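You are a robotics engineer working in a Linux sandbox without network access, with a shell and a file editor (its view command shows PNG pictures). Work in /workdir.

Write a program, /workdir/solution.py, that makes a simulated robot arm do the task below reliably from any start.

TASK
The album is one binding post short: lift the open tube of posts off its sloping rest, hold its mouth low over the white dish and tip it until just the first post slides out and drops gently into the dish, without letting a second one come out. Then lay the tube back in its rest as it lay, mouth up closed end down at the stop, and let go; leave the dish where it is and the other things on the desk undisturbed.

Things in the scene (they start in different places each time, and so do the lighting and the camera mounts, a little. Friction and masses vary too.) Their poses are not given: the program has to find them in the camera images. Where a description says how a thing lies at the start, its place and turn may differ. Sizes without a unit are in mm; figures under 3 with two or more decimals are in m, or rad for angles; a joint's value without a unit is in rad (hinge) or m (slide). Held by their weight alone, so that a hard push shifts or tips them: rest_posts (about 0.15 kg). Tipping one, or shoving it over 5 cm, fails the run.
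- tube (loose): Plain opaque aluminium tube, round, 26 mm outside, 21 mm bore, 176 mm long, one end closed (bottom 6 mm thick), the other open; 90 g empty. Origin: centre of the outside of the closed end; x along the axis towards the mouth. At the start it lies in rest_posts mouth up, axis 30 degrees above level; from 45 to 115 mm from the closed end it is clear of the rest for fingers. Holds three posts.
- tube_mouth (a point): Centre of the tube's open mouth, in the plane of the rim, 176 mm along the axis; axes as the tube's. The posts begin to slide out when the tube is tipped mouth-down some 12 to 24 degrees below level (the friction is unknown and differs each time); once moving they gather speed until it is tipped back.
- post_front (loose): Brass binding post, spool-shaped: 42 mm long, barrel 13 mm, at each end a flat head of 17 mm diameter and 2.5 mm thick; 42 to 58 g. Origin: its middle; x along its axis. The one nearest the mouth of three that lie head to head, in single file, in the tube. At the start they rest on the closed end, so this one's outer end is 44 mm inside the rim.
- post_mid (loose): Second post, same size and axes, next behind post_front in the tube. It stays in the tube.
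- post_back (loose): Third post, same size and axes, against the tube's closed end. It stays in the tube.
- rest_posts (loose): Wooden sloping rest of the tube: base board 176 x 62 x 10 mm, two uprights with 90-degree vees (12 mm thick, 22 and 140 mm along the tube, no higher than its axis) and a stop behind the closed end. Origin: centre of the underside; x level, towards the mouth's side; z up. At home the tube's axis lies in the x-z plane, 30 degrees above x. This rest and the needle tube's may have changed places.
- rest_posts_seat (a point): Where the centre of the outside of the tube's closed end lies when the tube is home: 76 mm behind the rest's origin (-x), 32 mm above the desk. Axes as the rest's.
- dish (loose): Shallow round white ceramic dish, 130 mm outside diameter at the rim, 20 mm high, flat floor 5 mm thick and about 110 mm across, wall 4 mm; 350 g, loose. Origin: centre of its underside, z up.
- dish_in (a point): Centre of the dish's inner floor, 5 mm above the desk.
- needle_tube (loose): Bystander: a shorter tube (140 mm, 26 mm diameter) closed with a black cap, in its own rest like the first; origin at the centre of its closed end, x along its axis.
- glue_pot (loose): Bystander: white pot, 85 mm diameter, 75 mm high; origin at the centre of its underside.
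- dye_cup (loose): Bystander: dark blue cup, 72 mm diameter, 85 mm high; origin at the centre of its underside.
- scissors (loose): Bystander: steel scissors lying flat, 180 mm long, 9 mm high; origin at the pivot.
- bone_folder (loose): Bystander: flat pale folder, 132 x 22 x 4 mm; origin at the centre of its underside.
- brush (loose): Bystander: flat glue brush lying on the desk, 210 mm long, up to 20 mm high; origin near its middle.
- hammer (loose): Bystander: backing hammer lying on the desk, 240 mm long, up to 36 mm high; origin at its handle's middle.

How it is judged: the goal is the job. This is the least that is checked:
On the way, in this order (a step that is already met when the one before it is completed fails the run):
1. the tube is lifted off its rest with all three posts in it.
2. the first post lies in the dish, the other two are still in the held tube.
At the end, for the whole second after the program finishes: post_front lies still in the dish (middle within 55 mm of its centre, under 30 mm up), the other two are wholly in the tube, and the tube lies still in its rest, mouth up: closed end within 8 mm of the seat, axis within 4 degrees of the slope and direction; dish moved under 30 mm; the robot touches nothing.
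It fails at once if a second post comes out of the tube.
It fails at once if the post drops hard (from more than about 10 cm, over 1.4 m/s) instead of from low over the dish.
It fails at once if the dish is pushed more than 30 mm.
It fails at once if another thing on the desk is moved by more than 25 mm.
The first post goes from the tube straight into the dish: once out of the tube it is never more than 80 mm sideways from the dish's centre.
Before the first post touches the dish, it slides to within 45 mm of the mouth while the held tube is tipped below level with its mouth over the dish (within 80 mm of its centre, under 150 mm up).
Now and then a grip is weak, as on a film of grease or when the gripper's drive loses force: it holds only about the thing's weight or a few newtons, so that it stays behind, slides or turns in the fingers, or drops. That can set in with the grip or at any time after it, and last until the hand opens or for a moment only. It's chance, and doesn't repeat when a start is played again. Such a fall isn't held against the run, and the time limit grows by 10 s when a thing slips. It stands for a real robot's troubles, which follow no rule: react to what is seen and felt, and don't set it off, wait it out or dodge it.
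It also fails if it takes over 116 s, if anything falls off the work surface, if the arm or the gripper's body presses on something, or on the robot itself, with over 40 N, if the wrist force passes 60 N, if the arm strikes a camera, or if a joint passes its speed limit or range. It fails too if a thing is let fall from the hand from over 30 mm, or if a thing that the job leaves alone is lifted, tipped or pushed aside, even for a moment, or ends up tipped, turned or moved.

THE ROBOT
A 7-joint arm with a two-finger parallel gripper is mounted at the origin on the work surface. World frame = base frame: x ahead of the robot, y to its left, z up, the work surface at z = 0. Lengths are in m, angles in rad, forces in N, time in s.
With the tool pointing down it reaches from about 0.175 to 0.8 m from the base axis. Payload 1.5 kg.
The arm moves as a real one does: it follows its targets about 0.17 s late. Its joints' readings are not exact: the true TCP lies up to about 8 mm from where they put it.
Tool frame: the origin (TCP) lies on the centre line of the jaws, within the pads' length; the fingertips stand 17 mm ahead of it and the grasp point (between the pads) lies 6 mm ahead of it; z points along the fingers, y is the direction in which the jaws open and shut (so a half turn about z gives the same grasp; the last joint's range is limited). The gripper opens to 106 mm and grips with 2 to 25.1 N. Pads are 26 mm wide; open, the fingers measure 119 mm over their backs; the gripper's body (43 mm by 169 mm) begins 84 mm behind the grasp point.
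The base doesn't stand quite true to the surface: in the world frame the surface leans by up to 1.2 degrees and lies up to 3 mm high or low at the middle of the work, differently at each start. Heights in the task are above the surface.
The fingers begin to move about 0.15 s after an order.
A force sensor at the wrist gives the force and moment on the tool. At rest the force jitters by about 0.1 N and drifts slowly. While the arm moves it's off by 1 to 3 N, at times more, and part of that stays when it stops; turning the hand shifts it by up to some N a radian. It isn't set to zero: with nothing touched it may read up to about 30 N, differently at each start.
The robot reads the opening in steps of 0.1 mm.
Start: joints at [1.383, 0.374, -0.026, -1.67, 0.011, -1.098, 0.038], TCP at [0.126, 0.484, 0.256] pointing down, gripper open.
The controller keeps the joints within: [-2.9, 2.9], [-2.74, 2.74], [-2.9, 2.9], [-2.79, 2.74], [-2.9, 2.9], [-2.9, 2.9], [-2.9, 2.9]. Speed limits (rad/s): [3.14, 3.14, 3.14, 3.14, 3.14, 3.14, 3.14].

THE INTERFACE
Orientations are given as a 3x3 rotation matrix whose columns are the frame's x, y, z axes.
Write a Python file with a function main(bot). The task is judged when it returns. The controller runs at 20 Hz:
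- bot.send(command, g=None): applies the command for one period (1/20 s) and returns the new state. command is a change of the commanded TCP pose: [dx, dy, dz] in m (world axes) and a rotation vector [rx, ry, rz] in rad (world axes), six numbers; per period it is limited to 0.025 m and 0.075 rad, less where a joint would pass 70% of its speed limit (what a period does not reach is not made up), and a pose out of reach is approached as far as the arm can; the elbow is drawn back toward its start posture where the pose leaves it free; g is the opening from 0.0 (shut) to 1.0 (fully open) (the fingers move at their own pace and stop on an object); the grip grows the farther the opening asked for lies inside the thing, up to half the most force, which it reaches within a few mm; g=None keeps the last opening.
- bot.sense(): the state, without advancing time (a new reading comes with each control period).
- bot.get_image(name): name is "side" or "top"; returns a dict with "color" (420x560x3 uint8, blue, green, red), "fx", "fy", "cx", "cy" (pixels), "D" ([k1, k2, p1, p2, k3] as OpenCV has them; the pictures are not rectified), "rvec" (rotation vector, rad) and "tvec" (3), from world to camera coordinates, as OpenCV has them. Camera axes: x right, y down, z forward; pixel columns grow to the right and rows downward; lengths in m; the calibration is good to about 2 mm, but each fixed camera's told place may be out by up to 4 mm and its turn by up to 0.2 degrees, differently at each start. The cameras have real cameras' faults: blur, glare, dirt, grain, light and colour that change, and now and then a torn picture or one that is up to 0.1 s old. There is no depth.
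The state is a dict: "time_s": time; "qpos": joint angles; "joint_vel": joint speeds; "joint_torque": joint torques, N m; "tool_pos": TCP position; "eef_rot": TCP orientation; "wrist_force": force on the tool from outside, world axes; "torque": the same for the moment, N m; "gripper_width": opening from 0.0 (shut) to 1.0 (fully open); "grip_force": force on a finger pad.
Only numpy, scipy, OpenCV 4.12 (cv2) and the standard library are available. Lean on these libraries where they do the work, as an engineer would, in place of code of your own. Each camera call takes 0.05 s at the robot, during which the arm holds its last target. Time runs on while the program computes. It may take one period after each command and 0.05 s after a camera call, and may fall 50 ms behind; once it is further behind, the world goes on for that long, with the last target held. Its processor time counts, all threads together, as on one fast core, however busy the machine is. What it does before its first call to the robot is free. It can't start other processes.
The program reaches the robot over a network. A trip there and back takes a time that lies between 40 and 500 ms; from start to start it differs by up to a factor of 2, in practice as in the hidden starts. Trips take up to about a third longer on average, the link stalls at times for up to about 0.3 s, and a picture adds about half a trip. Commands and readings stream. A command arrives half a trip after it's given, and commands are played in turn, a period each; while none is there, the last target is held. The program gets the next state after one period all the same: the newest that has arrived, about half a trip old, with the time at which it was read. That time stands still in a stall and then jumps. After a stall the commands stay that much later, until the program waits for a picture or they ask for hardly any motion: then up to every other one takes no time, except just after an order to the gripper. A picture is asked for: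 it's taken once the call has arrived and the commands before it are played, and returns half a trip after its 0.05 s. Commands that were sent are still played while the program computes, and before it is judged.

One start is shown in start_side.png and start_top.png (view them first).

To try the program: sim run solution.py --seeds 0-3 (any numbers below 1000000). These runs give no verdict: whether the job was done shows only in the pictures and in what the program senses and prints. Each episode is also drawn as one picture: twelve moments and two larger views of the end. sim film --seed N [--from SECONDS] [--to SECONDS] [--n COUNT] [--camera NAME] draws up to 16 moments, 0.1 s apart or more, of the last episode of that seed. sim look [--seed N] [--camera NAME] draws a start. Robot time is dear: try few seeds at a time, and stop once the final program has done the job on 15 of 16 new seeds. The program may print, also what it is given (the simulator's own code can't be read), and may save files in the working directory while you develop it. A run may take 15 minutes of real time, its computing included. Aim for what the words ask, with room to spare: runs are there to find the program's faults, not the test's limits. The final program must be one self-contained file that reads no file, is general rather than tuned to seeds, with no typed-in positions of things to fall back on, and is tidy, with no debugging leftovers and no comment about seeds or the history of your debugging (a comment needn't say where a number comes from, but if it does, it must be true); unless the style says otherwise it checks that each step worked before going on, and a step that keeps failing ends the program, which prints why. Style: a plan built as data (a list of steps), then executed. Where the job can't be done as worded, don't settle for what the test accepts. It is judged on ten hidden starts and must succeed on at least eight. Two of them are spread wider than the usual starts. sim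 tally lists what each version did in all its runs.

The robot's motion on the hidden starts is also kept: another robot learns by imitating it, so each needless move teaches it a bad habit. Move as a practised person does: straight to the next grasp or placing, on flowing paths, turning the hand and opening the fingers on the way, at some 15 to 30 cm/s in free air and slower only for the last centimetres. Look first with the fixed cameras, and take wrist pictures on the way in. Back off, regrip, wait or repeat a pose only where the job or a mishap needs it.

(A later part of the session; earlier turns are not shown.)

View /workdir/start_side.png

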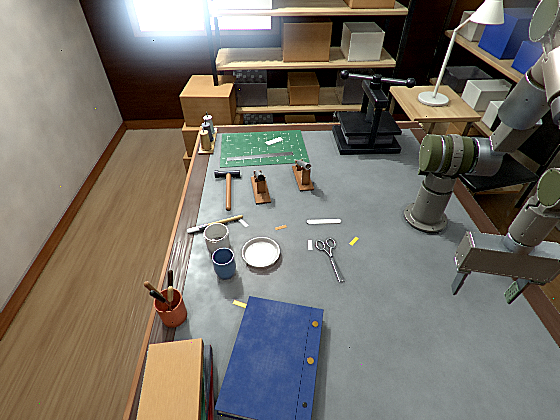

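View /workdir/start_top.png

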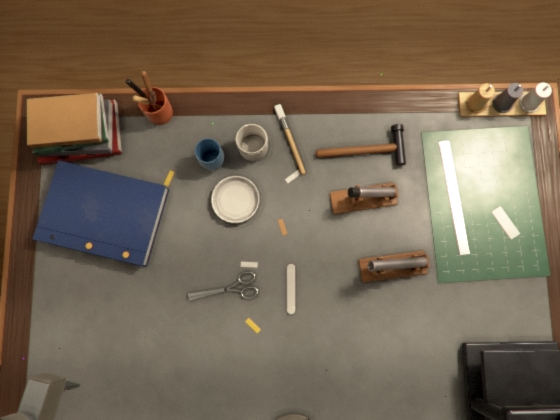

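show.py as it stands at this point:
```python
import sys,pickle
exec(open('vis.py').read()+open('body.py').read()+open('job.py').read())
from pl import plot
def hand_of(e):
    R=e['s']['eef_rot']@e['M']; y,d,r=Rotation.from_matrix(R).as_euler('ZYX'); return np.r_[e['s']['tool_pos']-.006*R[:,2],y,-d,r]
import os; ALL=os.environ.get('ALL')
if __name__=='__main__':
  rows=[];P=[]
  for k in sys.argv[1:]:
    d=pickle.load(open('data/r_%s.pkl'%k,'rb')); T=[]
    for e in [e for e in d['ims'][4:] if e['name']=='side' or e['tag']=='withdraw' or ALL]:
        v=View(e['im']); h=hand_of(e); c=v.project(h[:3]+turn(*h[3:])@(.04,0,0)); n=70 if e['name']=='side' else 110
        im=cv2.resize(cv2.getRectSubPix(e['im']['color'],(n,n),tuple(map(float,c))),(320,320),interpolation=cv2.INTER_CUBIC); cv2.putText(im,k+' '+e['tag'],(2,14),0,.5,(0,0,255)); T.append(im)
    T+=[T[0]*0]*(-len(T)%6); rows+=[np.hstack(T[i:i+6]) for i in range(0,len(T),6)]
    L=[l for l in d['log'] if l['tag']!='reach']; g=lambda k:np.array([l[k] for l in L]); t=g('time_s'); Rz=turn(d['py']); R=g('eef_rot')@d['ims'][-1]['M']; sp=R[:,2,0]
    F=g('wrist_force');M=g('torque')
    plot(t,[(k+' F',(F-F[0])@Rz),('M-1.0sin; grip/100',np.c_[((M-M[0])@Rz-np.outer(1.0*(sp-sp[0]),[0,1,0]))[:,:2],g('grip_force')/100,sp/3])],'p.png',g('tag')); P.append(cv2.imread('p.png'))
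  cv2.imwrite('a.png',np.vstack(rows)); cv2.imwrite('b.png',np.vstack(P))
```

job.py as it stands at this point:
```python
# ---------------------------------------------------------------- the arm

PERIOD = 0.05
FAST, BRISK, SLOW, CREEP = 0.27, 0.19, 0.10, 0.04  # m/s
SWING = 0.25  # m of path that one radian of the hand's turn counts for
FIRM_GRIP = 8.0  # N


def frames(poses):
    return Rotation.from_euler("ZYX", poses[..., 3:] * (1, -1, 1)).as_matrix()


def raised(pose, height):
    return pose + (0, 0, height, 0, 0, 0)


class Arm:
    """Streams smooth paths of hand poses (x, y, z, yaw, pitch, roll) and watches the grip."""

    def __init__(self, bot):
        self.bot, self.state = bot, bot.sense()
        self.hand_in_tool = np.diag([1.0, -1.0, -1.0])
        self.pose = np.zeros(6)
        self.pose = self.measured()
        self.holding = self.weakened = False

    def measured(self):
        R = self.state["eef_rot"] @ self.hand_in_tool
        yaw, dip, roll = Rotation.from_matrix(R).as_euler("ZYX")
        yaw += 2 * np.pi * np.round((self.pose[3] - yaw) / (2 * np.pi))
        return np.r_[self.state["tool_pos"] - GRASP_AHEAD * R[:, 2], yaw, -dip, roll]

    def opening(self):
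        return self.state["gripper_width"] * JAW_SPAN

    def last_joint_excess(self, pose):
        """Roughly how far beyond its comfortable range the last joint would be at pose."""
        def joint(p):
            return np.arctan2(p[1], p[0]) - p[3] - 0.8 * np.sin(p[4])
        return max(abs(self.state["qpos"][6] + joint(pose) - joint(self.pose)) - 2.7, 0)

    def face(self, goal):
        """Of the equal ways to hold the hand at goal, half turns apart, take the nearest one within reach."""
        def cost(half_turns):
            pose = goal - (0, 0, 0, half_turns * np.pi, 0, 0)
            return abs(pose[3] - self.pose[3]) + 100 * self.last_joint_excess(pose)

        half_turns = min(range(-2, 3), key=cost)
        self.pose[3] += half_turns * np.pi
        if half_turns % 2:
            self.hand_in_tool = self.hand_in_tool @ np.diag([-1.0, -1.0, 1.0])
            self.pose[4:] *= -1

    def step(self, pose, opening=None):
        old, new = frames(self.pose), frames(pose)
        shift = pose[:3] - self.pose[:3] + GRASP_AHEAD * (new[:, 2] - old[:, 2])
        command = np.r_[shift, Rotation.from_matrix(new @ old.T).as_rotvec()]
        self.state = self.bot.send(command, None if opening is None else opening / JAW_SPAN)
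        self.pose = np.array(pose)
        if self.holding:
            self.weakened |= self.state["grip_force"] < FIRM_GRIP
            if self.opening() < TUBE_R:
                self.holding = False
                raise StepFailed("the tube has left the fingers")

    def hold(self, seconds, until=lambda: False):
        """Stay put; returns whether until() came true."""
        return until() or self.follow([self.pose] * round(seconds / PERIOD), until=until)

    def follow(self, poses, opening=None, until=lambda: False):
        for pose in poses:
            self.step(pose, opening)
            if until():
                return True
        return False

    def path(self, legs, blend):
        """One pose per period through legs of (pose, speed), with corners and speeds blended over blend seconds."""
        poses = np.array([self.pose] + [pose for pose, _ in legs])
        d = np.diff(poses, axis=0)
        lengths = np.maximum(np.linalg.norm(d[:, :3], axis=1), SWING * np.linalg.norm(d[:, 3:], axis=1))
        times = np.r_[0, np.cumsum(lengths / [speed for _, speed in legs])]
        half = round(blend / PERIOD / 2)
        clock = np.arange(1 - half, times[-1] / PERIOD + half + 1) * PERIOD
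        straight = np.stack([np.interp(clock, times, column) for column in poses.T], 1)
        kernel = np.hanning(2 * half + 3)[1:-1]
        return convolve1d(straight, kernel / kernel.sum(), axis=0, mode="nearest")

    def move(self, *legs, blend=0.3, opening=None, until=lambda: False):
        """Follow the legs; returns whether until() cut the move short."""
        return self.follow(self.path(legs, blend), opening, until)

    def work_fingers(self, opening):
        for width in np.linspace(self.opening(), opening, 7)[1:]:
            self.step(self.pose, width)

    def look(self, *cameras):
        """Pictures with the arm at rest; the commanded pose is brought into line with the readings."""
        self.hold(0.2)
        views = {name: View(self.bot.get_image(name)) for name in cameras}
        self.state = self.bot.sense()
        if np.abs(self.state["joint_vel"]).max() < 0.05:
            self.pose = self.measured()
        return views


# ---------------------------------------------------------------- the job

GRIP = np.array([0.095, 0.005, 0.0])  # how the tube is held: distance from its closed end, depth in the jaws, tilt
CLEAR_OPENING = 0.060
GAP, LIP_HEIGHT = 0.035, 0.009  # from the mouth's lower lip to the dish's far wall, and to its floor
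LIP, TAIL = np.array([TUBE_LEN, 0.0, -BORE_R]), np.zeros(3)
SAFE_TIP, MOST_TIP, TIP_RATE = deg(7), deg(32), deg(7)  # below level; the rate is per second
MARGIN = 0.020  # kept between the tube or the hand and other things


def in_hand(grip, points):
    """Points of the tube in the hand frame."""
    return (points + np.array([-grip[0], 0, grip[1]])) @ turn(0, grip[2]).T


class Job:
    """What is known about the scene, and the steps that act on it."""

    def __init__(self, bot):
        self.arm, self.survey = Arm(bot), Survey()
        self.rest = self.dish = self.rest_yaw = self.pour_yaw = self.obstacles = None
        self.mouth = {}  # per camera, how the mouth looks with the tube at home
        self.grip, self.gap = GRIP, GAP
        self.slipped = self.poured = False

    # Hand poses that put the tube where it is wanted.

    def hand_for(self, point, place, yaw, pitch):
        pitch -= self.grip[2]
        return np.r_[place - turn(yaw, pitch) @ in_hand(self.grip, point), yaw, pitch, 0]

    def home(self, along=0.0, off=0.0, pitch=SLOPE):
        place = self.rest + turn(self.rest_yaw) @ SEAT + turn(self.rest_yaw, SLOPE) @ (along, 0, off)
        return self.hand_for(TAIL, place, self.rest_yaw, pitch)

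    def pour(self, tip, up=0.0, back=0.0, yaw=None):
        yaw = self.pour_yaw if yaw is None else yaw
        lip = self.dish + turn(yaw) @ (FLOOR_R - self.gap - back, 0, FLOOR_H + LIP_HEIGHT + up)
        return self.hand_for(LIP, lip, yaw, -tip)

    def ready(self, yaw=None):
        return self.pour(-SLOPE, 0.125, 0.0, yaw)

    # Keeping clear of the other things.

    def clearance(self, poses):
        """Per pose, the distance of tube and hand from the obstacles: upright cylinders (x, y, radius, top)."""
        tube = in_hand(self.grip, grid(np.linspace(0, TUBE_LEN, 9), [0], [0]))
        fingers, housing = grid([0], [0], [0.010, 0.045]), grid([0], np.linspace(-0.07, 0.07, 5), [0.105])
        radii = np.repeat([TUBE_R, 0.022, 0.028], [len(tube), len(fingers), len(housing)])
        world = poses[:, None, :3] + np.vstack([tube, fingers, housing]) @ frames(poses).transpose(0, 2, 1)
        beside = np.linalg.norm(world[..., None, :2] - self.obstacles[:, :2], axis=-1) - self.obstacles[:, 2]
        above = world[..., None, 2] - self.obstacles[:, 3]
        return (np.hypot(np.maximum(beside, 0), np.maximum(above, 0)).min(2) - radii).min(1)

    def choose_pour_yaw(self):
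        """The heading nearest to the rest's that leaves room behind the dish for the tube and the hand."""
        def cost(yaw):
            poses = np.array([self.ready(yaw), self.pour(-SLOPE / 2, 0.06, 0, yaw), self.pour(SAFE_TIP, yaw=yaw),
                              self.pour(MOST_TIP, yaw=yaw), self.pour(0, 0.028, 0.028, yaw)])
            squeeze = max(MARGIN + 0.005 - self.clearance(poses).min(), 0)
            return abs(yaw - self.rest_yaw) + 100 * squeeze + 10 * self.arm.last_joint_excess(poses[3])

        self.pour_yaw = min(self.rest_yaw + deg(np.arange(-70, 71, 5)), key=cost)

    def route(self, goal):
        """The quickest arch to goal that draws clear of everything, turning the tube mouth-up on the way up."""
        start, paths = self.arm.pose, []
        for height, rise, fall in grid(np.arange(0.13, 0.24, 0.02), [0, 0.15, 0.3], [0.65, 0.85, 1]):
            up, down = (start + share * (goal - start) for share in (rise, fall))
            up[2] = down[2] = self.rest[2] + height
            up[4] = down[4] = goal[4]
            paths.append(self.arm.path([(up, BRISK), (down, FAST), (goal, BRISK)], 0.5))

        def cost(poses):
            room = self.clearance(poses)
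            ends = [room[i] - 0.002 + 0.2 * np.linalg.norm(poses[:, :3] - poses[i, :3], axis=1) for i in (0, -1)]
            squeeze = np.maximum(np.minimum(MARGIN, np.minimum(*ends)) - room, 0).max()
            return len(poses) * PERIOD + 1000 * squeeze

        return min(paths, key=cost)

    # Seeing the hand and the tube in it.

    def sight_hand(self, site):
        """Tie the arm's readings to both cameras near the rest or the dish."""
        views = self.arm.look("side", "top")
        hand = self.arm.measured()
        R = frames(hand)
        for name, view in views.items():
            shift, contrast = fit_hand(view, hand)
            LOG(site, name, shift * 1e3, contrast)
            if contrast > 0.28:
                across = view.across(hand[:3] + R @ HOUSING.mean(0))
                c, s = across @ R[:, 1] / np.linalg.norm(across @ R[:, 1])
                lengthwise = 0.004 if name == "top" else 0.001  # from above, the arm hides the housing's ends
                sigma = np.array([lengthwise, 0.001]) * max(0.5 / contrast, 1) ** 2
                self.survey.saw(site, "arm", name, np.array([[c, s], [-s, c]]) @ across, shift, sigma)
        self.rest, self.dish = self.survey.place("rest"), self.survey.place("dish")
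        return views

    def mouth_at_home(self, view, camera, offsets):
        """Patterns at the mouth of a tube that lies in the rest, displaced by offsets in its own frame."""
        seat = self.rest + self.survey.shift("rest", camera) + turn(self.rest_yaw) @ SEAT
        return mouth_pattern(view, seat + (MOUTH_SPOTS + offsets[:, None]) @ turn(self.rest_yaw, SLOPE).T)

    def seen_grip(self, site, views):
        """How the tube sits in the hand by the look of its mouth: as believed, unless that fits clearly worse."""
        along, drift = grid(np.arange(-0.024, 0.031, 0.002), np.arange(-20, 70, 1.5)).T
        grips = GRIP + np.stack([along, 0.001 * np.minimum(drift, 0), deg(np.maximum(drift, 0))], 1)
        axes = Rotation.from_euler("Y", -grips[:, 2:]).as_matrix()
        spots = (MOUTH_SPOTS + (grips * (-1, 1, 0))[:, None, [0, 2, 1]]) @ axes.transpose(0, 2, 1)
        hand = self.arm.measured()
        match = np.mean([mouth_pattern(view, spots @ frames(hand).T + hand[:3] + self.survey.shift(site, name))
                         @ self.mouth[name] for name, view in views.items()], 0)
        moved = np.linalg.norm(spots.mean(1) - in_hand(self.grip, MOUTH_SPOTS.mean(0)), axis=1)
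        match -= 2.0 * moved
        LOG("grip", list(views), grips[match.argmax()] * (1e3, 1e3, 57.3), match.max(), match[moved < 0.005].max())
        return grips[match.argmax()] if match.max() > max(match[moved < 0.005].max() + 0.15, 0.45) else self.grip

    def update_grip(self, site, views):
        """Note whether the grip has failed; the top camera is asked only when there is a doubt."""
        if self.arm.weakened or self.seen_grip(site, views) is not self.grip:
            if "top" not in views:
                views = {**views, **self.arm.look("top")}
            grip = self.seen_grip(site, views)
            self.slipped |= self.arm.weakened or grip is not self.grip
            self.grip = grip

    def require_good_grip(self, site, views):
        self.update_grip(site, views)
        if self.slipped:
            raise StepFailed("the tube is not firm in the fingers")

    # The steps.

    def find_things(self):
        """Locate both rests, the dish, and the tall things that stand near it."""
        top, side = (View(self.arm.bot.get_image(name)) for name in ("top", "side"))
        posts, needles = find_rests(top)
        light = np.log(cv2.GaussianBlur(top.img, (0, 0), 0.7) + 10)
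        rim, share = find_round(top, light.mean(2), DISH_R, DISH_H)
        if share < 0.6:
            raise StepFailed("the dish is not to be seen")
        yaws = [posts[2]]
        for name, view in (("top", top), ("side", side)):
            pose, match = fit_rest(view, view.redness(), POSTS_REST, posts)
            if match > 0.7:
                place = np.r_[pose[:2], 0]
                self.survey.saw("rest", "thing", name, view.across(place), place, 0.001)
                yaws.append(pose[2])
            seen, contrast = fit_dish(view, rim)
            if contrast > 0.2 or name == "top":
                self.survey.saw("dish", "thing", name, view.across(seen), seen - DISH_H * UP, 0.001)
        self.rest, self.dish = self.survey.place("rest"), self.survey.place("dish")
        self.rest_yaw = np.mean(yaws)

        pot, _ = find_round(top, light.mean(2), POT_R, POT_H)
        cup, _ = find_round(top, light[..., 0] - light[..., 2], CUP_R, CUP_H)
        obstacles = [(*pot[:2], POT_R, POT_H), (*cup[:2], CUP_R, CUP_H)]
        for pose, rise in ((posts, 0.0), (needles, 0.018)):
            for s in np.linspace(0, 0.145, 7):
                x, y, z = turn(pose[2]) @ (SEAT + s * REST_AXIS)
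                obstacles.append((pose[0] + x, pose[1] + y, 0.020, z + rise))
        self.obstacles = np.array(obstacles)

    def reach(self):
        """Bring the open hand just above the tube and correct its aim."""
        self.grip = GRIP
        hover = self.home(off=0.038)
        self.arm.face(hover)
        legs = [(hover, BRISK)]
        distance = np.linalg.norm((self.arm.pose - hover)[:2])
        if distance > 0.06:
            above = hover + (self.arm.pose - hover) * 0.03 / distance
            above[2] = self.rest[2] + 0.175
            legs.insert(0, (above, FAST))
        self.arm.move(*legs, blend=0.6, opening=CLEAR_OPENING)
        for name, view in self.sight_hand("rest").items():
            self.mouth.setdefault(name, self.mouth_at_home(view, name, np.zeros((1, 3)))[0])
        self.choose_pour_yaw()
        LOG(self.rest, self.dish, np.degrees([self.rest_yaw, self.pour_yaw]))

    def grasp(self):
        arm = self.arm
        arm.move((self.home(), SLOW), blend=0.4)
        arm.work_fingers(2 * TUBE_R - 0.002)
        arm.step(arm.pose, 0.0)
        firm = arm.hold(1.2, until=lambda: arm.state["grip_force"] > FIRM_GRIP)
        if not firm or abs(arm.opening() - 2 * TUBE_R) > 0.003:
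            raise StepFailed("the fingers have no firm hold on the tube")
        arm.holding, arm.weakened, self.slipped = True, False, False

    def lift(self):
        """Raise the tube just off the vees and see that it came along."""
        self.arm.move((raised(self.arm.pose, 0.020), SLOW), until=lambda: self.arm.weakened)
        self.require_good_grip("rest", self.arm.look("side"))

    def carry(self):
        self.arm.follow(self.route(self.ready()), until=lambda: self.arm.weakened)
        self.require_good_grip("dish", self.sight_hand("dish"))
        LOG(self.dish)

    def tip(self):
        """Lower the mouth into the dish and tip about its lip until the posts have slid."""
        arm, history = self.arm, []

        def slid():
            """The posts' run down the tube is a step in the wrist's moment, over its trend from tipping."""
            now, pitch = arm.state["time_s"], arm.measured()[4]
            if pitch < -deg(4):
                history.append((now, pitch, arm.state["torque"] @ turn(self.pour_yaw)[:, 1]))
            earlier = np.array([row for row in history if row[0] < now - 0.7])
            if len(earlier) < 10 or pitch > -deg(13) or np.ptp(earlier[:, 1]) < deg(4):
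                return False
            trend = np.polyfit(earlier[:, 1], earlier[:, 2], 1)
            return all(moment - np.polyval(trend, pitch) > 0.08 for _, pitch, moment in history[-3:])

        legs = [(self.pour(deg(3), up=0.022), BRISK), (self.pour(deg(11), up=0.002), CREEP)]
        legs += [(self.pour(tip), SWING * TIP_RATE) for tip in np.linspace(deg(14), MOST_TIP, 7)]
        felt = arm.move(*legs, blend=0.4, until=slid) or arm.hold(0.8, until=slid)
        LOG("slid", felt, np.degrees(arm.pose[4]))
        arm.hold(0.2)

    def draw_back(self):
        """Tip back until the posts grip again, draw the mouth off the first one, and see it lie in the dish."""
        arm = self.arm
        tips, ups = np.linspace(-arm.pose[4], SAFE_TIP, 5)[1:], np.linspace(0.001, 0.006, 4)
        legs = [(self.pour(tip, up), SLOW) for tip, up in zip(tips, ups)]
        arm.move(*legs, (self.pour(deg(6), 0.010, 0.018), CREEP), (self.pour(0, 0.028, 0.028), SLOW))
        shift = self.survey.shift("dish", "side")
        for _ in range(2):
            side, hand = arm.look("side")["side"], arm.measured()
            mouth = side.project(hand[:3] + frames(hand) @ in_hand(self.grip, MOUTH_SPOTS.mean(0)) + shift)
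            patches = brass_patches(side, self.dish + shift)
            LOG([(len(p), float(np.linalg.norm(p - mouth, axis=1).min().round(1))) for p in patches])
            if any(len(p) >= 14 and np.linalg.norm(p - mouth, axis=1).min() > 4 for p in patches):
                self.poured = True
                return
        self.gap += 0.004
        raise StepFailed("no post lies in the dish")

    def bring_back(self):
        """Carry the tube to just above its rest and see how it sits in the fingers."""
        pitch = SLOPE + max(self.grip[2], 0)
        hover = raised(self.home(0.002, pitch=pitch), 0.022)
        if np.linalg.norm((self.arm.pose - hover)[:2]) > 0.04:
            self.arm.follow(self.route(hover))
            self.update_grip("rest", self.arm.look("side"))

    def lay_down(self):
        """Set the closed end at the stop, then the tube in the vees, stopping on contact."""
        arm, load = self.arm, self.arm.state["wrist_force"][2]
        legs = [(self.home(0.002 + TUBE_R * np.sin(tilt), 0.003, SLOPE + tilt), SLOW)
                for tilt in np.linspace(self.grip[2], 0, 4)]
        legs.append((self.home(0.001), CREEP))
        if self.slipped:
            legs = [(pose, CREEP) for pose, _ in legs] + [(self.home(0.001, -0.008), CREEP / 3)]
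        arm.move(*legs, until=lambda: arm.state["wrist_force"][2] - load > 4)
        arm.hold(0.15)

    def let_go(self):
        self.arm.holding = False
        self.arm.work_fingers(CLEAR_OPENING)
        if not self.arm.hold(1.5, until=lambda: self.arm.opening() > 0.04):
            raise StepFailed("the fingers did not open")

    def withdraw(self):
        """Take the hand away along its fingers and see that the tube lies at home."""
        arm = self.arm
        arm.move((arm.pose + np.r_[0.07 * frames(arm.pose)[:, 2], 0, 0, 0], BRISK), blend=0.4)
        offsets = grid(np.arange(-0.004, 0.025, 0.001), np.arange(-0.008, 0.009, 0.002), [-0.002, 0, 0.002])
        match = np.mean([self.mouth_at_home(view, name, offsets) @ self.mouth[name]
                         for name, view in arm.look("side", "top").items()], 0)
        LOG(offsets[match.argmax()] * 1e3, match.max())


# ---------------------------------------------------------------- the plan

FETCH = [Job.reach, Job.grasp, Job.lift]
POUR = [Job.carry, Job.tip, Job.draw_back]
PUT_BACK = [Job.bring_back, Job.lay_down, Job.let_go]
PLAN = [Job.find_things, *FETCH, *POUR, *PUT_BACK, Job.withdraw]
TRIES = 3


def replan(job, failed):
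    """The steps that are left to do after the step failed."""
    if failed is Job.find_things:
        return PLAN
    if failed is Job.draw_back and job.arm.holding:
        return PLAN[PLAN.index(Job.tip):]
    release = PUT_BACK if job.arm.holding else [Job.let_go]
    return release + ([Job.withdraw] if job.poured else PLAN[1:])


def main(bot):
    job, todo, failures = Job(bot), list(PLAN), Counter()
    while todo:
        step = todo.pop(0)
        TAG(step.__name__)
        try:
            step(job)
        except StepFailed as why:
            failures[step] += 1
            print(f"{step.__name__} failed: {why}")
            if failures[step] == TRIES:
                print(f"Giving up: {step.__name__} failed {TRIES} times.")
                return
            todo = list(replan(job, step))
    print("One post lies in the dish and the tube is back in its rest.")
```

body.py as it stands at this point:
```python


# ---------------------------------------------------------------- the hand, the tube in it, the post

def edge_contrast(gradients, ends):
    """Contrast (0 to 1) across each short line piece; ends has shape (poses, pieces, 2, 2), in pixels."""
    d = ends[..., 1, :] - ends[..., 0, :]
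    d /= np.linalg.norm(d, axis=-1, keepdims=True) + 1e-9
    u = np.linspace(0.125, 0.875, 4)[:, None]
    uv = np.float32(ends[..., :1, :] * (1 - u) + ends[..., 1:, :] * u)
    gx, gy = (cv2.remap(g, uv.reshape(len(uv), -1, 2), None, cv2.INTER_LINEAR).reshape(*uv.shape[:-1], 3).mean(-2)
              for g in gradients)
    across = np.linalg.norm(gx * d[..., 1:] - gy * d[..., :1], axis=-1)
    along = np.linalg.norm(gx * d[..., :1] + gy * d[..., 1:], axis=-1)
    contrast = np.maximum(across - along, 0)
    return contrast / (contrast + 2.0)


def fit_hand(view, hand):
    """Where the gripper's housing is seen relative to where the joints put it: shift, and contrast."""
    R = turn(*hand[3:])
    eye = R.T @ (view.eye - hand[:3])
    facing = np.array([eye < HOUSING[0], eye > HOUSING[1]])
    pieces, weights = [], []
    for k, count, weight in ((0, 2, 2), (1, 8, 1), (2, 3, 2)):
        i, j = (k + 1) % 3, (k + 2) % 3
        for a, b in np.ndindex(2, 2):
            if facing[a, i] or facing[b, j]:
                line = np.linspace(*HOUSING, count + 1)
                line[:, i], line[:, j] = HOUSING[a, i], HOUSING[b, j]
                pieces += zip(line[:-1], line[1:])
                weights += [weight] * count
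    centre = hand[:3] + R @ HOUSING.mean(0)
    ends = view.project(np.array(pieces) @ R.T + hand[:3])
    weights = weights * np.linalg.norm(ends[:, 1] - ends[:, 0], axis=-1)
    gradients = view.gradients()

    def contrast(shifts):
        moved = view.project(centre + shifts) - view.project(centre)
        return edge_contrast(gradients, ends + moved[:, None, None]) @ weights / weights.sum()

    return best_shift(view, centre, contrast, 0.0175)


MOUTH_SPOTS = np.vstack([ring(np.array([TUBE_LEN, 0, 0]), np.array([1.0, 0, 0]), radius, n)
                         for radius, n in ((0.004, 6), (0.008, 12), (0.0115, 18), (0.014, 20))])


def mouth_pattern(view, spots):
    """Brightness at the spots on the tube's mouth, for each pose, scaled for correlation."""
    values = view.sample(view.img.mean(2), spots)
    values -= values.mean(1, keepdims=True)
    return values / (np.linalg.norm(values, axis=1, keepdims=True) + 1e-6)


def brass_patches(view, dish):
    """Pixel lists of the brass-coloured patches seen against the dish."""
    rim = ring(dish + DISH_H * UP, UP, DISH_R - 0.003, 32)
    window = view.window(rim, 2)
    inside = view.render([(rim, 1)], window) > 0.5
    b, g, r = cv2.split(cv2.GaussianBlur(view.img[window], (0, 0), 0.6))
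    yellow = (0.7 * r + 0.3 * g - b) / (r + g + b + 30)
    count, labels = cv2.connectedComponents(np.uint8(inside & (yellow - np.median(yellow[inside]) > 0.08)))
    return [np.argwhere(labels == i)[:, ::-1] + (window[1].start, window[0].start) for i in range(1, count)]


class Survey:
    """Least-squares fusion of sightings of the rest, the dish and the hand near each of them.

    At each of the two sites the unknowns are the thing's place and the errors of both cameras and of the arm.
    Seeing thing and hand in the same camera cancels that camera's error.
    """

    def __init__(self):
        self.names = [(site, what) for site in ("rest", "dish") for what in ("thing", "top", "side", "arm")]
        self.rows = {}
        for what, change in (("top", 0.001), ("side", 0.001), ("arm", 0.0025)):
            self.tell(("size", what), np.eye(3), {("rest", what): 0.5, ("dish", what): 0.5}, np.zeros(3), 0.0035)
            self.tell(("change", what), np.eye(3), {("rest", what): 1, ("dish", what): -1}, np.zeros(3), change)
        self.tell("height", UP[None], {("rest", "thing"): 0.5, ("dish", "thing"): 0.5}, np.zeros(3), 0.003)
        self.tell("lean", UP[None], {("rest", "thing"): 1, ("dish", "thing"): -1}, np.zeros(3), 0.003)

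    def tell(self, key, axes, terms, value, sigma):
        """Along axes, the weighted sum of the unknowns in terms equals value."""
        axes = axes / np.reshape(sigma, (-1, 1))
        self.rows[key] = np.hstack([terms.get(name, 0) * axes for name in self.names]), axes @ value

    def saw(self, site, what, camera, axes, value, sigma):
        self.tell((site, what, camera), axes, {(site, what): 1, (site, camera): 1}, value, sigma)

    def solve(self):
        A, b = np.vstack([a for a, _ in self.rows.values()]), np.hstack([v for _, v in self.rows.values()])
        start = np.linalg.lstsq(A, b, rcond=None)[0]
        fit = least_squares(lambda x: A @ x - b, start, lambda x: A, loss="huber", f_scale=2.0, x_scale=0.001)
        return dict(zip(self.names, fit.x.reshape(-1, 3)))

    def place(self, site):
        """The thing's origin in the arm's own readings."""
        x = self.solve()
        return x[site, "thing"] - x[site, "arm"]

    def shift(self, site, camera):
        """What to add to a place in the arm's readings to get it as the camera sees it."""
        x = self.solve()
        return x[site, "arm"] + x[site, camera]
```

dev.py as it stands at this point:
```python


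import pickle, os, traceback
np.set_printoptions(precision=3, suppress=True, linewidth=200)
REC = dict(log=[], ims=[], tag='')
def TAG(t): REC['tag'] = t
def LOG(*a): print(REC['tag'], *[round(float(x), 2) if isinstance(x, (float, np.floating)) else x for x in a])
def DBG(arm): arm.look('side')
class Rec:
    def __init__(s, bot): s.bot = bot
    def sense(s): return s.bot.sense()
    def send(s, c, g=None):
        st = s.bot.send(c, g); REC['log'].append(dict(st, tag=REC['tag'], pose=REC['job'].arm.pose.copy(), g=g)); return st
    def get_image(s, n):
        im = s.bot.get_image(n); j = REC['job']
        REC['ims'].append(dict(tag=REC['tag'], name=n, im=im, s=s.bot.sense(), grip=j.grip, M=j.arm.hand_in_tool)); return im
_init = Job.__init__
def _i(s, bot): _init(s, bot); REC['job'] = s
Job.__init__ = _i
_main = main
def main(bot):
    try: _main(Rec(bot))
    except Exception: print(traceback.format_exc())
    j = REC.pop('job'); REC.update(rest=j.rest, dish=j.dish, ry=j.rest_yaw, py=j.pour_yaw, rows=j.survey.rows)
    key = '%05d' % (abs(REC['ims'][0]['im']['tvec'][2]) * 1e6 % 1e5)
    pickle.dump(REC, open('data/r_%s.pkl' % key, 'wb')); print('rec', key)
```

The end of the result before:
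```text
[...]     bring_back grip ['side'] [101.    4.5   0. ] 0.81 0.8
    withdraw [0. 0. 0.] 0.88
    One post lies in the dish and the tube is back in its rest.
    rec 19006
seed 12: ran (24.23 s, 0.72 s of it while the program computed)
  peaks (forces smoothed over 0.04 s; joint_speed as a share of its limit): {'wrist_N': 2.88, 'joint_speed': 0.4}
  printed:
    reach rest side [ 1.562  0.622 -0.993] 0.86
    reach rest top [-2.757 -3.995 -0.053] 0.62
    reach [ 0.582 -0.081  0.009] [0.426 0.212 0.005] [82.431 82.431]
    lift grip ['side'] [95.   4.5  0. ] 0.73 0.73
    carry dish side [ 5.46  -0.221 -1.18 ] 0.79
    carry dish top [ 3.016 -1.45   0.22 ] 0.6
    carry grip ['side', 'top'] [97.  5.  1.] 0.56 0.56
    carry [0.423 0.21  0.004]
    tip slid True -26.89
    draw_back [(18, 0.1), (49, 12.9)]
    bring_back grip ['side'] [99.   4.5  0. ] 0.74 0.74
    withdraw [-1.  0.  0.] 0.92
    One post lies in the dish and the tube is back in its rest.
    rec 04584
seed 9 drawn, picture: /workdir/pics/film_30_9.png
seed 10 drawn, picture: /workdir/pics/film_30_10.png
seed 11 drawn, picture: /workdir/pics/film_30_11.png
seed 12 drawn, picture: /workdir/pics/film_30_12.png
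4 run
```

```bash
cd /workdir; python3 show.py 21901 48651 19006 04584; cat > t14.py <<'E'
from show import *
P=[]
for k in sys.argv[1:]:
    d=pickle.load(open('data/r_%s.pkl'%k,'rb')); L=d['log']; g=lambda k:np.array([l[k] for l in L]); t=g('time_s'); p=g('pose')
    plot(t,[('xyz',p[:,:3]*(1,1,3)),('speed cmd',np.r_[0,np.linalg.norm(np.diff(p[:,:3],axis=0),axis=1)*20]),('q',g('qpos'))],'p.png',g('tag')); P.append(cv2.imread('p.png'))
cv2.imwrite('c.png',np.vstack(P))
E
python3 t14.py 21901 19006
```

View /workdir/a.png

View /workdir/c.png

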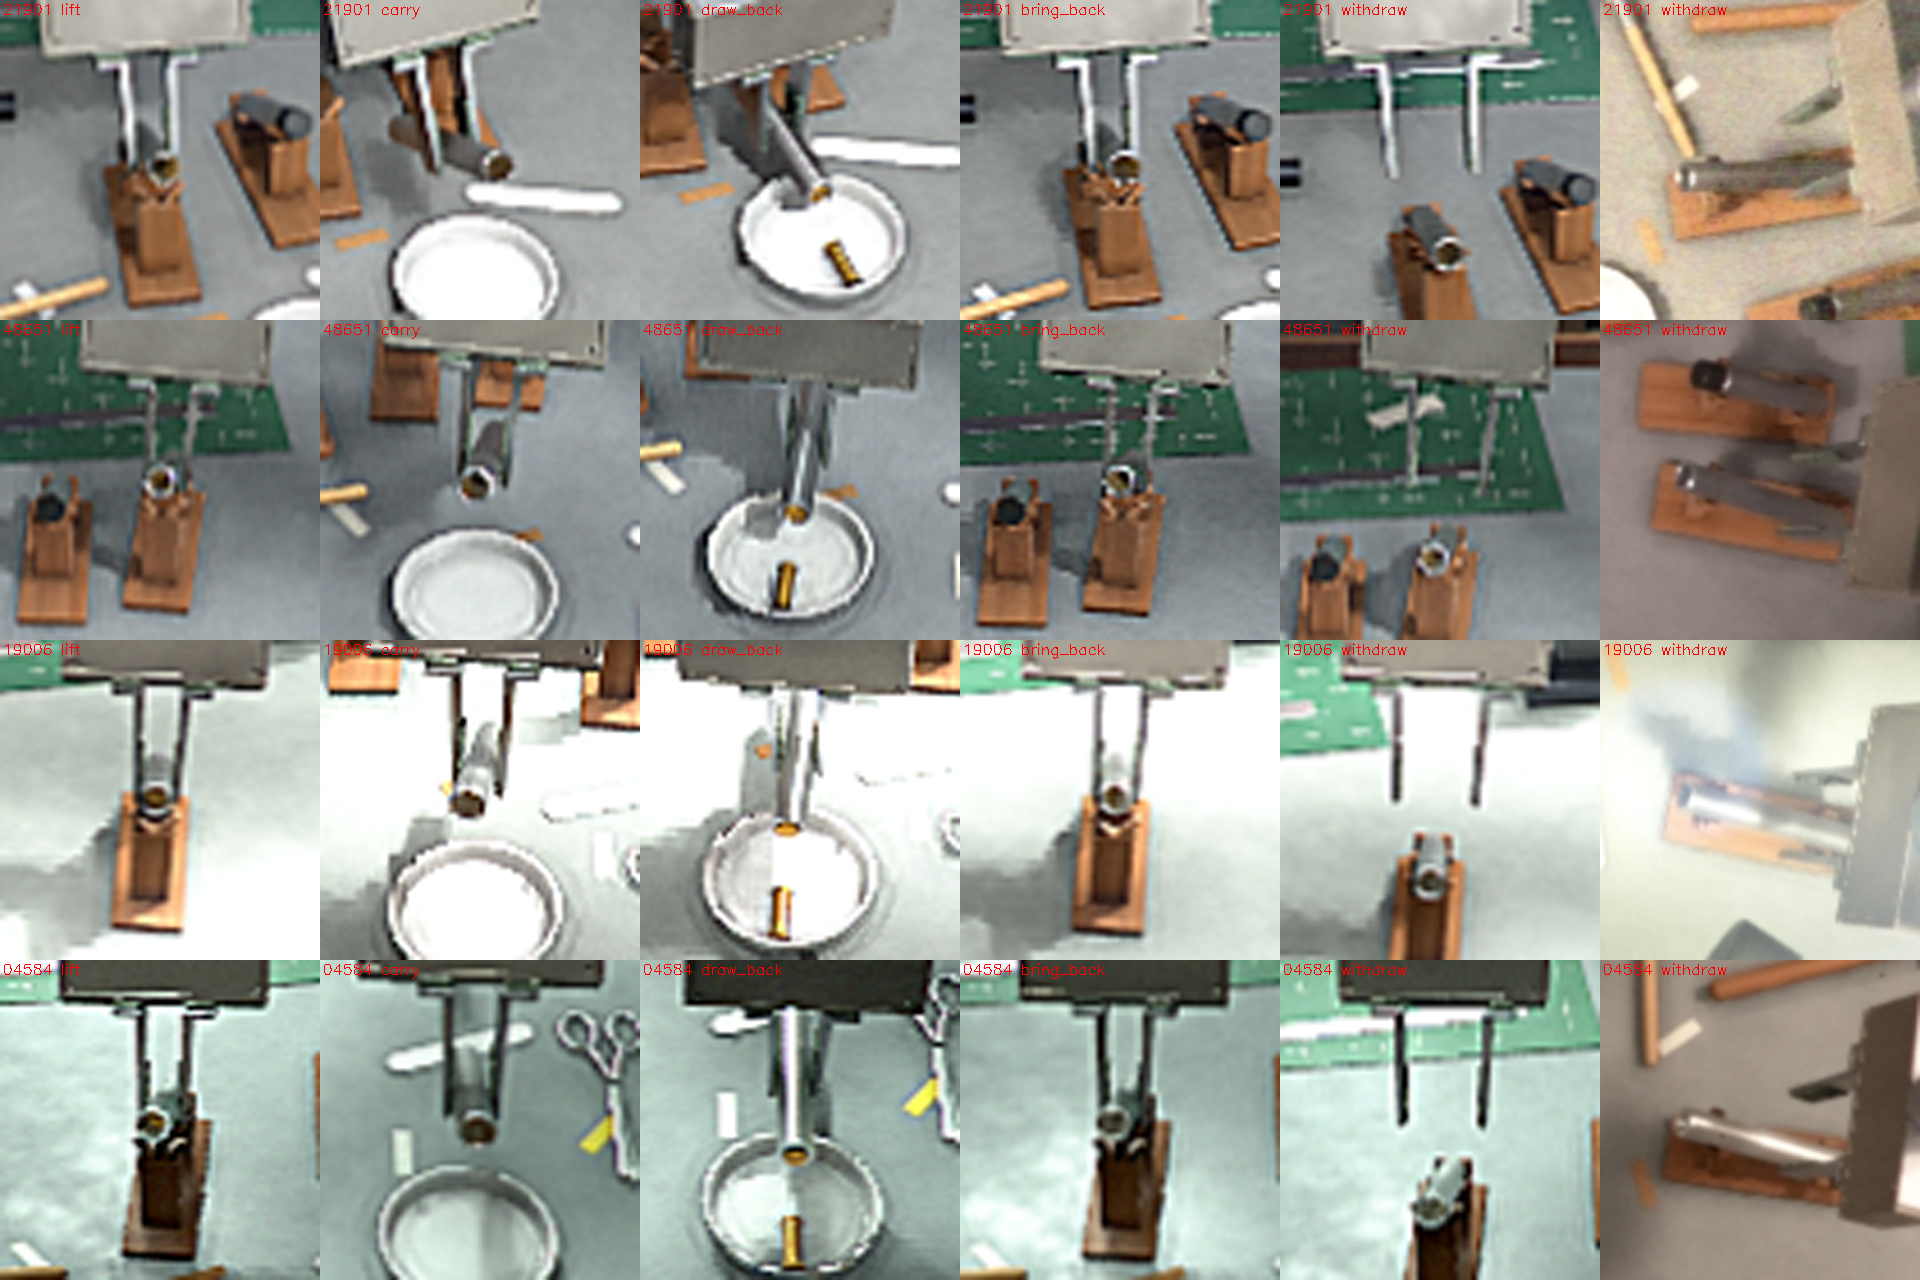

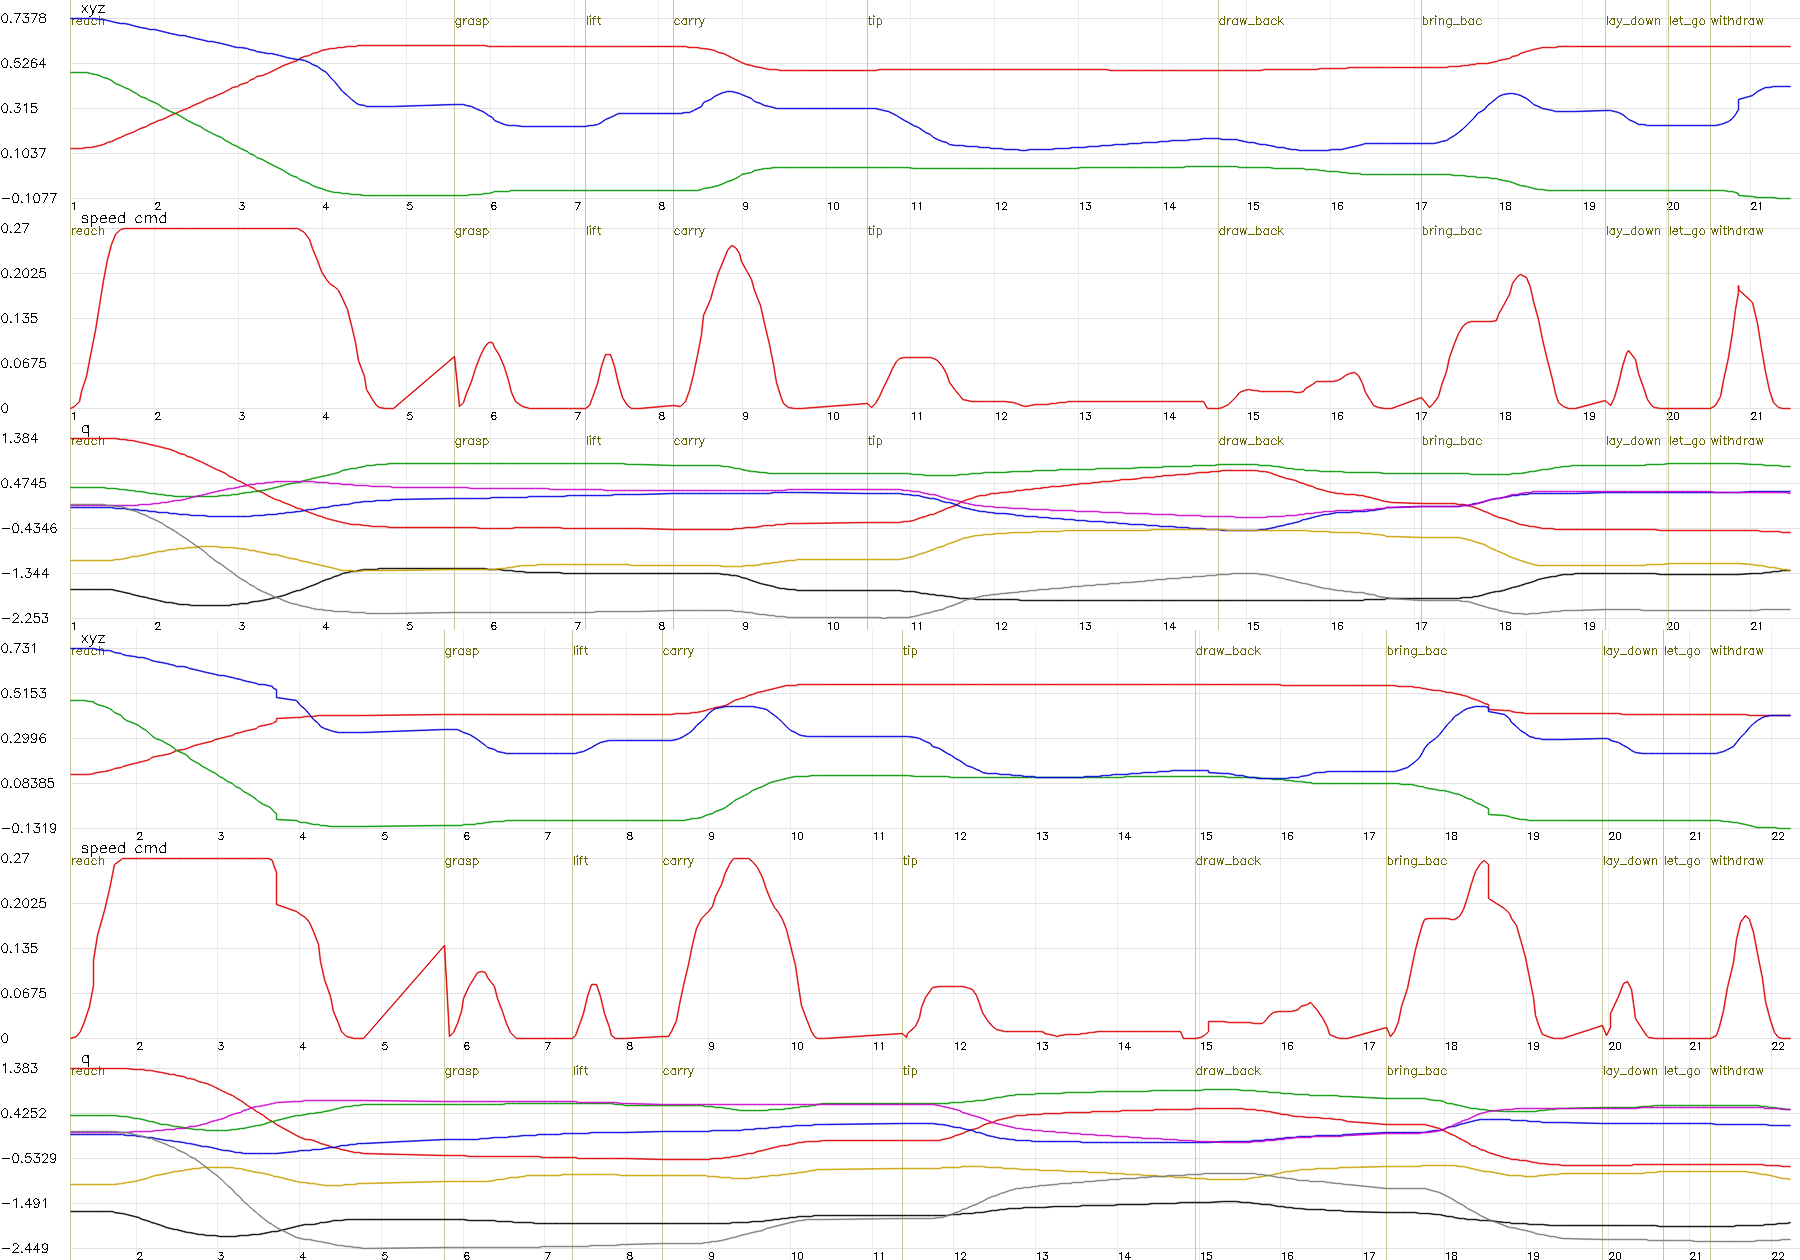

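```bash
cd /workdir; sim tally | tail -4; python3 - <<'E'
s=open('job.py').read()
s=s.replace('''        match = np.mean([mouth_pattern(view, spots @ frames(hand).T + hand[:3] + self.survey.shift(site, name))
                         @ self.mouth[name] for name, view in views.items()], 0)
''','''        match = self.mouth_match(views, site, spots @ frames(hand).T + hand[:3])
''')
a=s.index("    def mouth_at_home"); b=s.index("    def seen_grip")
s=s[:a]+'''    def spots_in_rest(self, offsets):
        """The mouth's spots of a tube that lies in the rest, displaced by offsets in its own frame."""
        seat = self.rest + turn(self.rest_yaw) @ SEAT
        return seat + (MOUTH_SPOTS + offsets[:, None]) @ turn(self.rest_yaw, SLOPE).T

    def learn_mouth(self, views):
        spots = self.spots_in_rest(grid([0], np.linspace(-0.004, 0.004, 5), [0]))
        self.mouth = {name: mouth_pattern(view, spots + self.survey.shift("rest", name))
                      for name, view in views.items()}

    def mouth_match(self, views, site, spots):
        """For each pose of the spots, the correlation with the mouth as it looked at first."""
        return np.mean([(mouth_pattern(view, spots + self.survey.shift(site, name)) @ self.mouth[name].T).max(1)
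                        for name, view in views.items()], 0)

    def see_tube_in_rest(self, views):
        """Follow the rest if it has been shifted, and find how far up the slope from the stop the tube lies."""
        side = views["side"]
        pose, match = fit_rest(side, side.redness(), POSTS_REST, self.rest_from_side)
        change = pose - self.rest_from_side
        LOG("rest change", change * 1e3, match)
        if match > 0.6 and np.linalg.norm(change * (1, 1, 0.1)) > 0.005:
            self.survey.move("rest", np.r_[change[:2], 0])
            self.rest, self.rest_yaw, self.rest_from_side = self.survey.place("rest"), self.rest_yaw + change[2], pose
        offsets = grid(np.arange(-0.004, 0.035, 0.001), [-0.002, 0.002], [-0.002, 0, 0.002])
        match = self.mouth_match(views, "rest", self.spots_in_rest(offsets)) - 4.0 * np.abs(offsets[:, 0])
        LOG("tube", offsets[match.argmax()] * 1e3, match.max())
        if match.max() < 0.45:
            raise StepFailed("the tube is not to be seen in its rest")
        self.off_stop = offsets[match.argmax(), 0]

'''+s[b:]
s=s.replace('''        for name, view in self.sight_hand("rest").items():
            self.mouth.setdefault(name, self.mouth_at_home(view, name, np.zeros((1, 3)))[0])
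''','''        views = self.sight_hand("rest")
        if self.mouth:
            self.see_tube_in_rest(views)
        else:
            self.learn_mouth(views)
''')
a=s.index("        offsets = grid(np.arange(-0.004, 0.025"); b=s.index("\n\n# ---------------------------------------------------------------- the plan")
s=s[:a]+'''        self.see_tube_in_rest(arm.look("side", "top"))
        if self.off_stop > 0.005:
            raise StepFailed("the tube lies short of the stop")
'''+s[b:]
s=s.replace("arm.move((self.home(), SLOW), blend=0.4)","arm.move((self.home(self.off_stop), SLOW), blend=0.4)")
s=s.replace("self.grip, self.gap = GRIP, GAP","self.grip, self.gap, self.off_stop = GRIP, GAP, 0.0")
s=s.replace("self.rest = self.dish = self.rest_yaw = self.pour_yaw = self.obstacles = None","self.rest = self.rest_yaw = self.rest_from_side = self.dish = self.pour_yaw = self.obstacles = None")
s=s.replace('''                yaws.append(pose[2])
''','''                yaws.append(pose[2])
            if name == "side":
                self.rest_from_side = pose
''')
s=s.replace('''    release = PUT_BACK if job.arm.holding else [Job.let_go]
    return release + ([Job.withdraw] if job.poured else PLAN[1:])
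''','''    release = PUT_BACK if job.arm.holding else [Job.let_go]
    return release + ([*FETCH, *PUT_BACK, Job.withdraw] if job.poured else PLAN[1:])
''')
open('job.py','w').write(s)
s=open('body.py').read()
s=s.replace('''    def solve(self):''','''    def move(self, site, by):
        """The thing at this site has been moved since it was seen."""
        x = np.hstack([by * (name == (site, "thing")) for name in self.names])
        self.rows = {key: (a, value + a @ x) for key, (a, value) in self.rows.items()}

    def solve(self):''')
open('body.py','w').write(s)
s=open('dev.py').read()
s=s.replace('''    def send(s, c, g=None):
''','''    def send(s, c, g=None):
        if WEAK and not REC.get('done'):
            if REC['tag'] == WEAK[0] or 'n' in REC:
                REC['n'] = REC.get('n', 0) + 1
                if REC['n'] > WEAK[1]:
                    if g is not None and g > 0.25: REC['done'] = 1
                    elif REC['n'] > WEAK[1] + WEAK[2]: REC['done'] = 1; g = 0.0
                    else: g = WEAK[3] / 0.106
''').replace("class Rec:","WEAK = None\nclass Rec:")
open('dev.py','w').write(s)
E
cat vis.py body.py job.py dev.py > ex.py; (cat ex.py; echo "WEAK=('lift',0,999,0.0258)") > exa.py; (cat ex.py; echo "WEAK=('carry',14,999,0.0255)") > exb.py
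sim run exa.py --seeds 13; sim run exb.py --seeds 14
```

```text
version 6, exb.py: 1 runs, on seeds 3; peak wrist force 3 N, highest fall 5 mm, largest shift of a thing to be left alone 3 mm
version 7, ex.py: 4 runs, on seeds 5-8; peak wrist force 4 N, highest fall 5 mm, largest shift of a thing to be left alone 5 mm
version 8, ex.py: 4 runs, on seeds 9-12; peak wrist force 3 N, highest fall 5 mm, largest shift of a thing to be left alone 4 mm
The program as it stands hasn't run.
seed 13: ran (33.52 s, 0.76 s of it while the program computed)
  peaks (forces smoothed over 0.04 s; joint_speed as a share of its limit): {'wrist_N': 7.24, 'joint_speed': 0.38}
  printed:
    reach rest side [-3.281 -0.925  1.415] 0.84
    reach rest top [ 0.02  -4.63   1.092] 0.47
    reach [ 0.648 -0.208  0.002] [0.427 0.134 0.003] [83.885 83.885]
    lift grip ['side', 'top'] [95.   4.5  0. ] 0.85 0.85
    lift failed: the tube is not firm in the fingers
    reach rest side [-1.551 -1.421  2.321] 0.81
    reach rest top [-0.472 -4.883  0.999] 0.53
    reach rest change [-1.03   0.905 -0.327] 0.93
    reach tube [1. 2. 0.] 0.89
    reach [ 0.647 -0.207  0.002] [0.425 0.134 0.003] [83.885 83.885]
    lift grip ['side'] [105.   3.   0.] 0.72 0.71
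    carry dish side [ 1.712 -1.985  1.937] 0.65
    carry dish top [ 2.968 -3.526  0.109] 0.47
    carry grip ['side', 'top'] [95.  5.  1.] 0.64 0.64
    carry [0.423 0.134 0.003]
    tip slid True -25.14
    draw_back [(13, 0.4), (35, 11.3)]
    bring_back grip ['side'] [113.   3.   0.] 0.66 0.64
    withdraw rest change [-3.352  0.939  2.579] 0.94
    withdraw tube [ 1. -2.  0.] 0.81
    One post lies in the dish and the tube is back in its rest.
    rec 34526
seed 13 drawn, picture: /workdir/pics/film_31_13.png
1 run
seed 14: ran (33.72 s, 0.58 s of it while the program computed)
  peaks (forces smoothed over 0.04 s; joint_speed as a share of its limit): {'wrist_N': 3.08, 'joint_speed': 0.4}
  printed:
    reach rest side [-0.926 -1.818  2.941] 0.66
    reach rest top [-4.115 -2.881 -0.622] 0.47
    reach [ 0.634 -0.143  0.003] [ 0.392  0.183 -0.001] [98.87 98.87]
    lift grip ['side', 'top'] [99.  0.  0.] 0.82 0.81
    lift failed: the tube is not firm in the fingers
    reach rest side [-0.812 -0.657  1.017] 0.7
    reach rest top [-5.067 -2.188 -1.046] 0.51
    reach rest change [ 1.009  0.125 -1.295] 0.91
    reach tube [0. 2. 0.] 0.89
    reach [ 0.634 -0.144  0.006] [0.392 0.183 0.001] [98.87 98.87]
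    lift grip ['side'] [119.    1.5   0. ] 0.78 0.7
    carry dish side [ 4.522 -3.167  2.48 ] 0.68
    carry dish top [-1.734 -0.299 -0.169] 0.5
    carry grip ['side', 'top'] [95.  5.  1.] 0.77 0.77
    carry [ 0.388  0.182 -0.003]
    tip slid True -25.84
    draw_back [(13, 0.5), (46, 12.4)]
    bring_back grip ['side'] [101.    4.5   0. ] 0.68 0.67
    withdraw rest change [ 0.648  0.471 -3.441] 0.91
    withdraw tube [0. 2. 0.] 0.88
    One post lies in the dish and the tube is back in its rest.
    rec 19411
seed 14 drawn, picture: /workdir/pics/film_32_14.png
1 run
```

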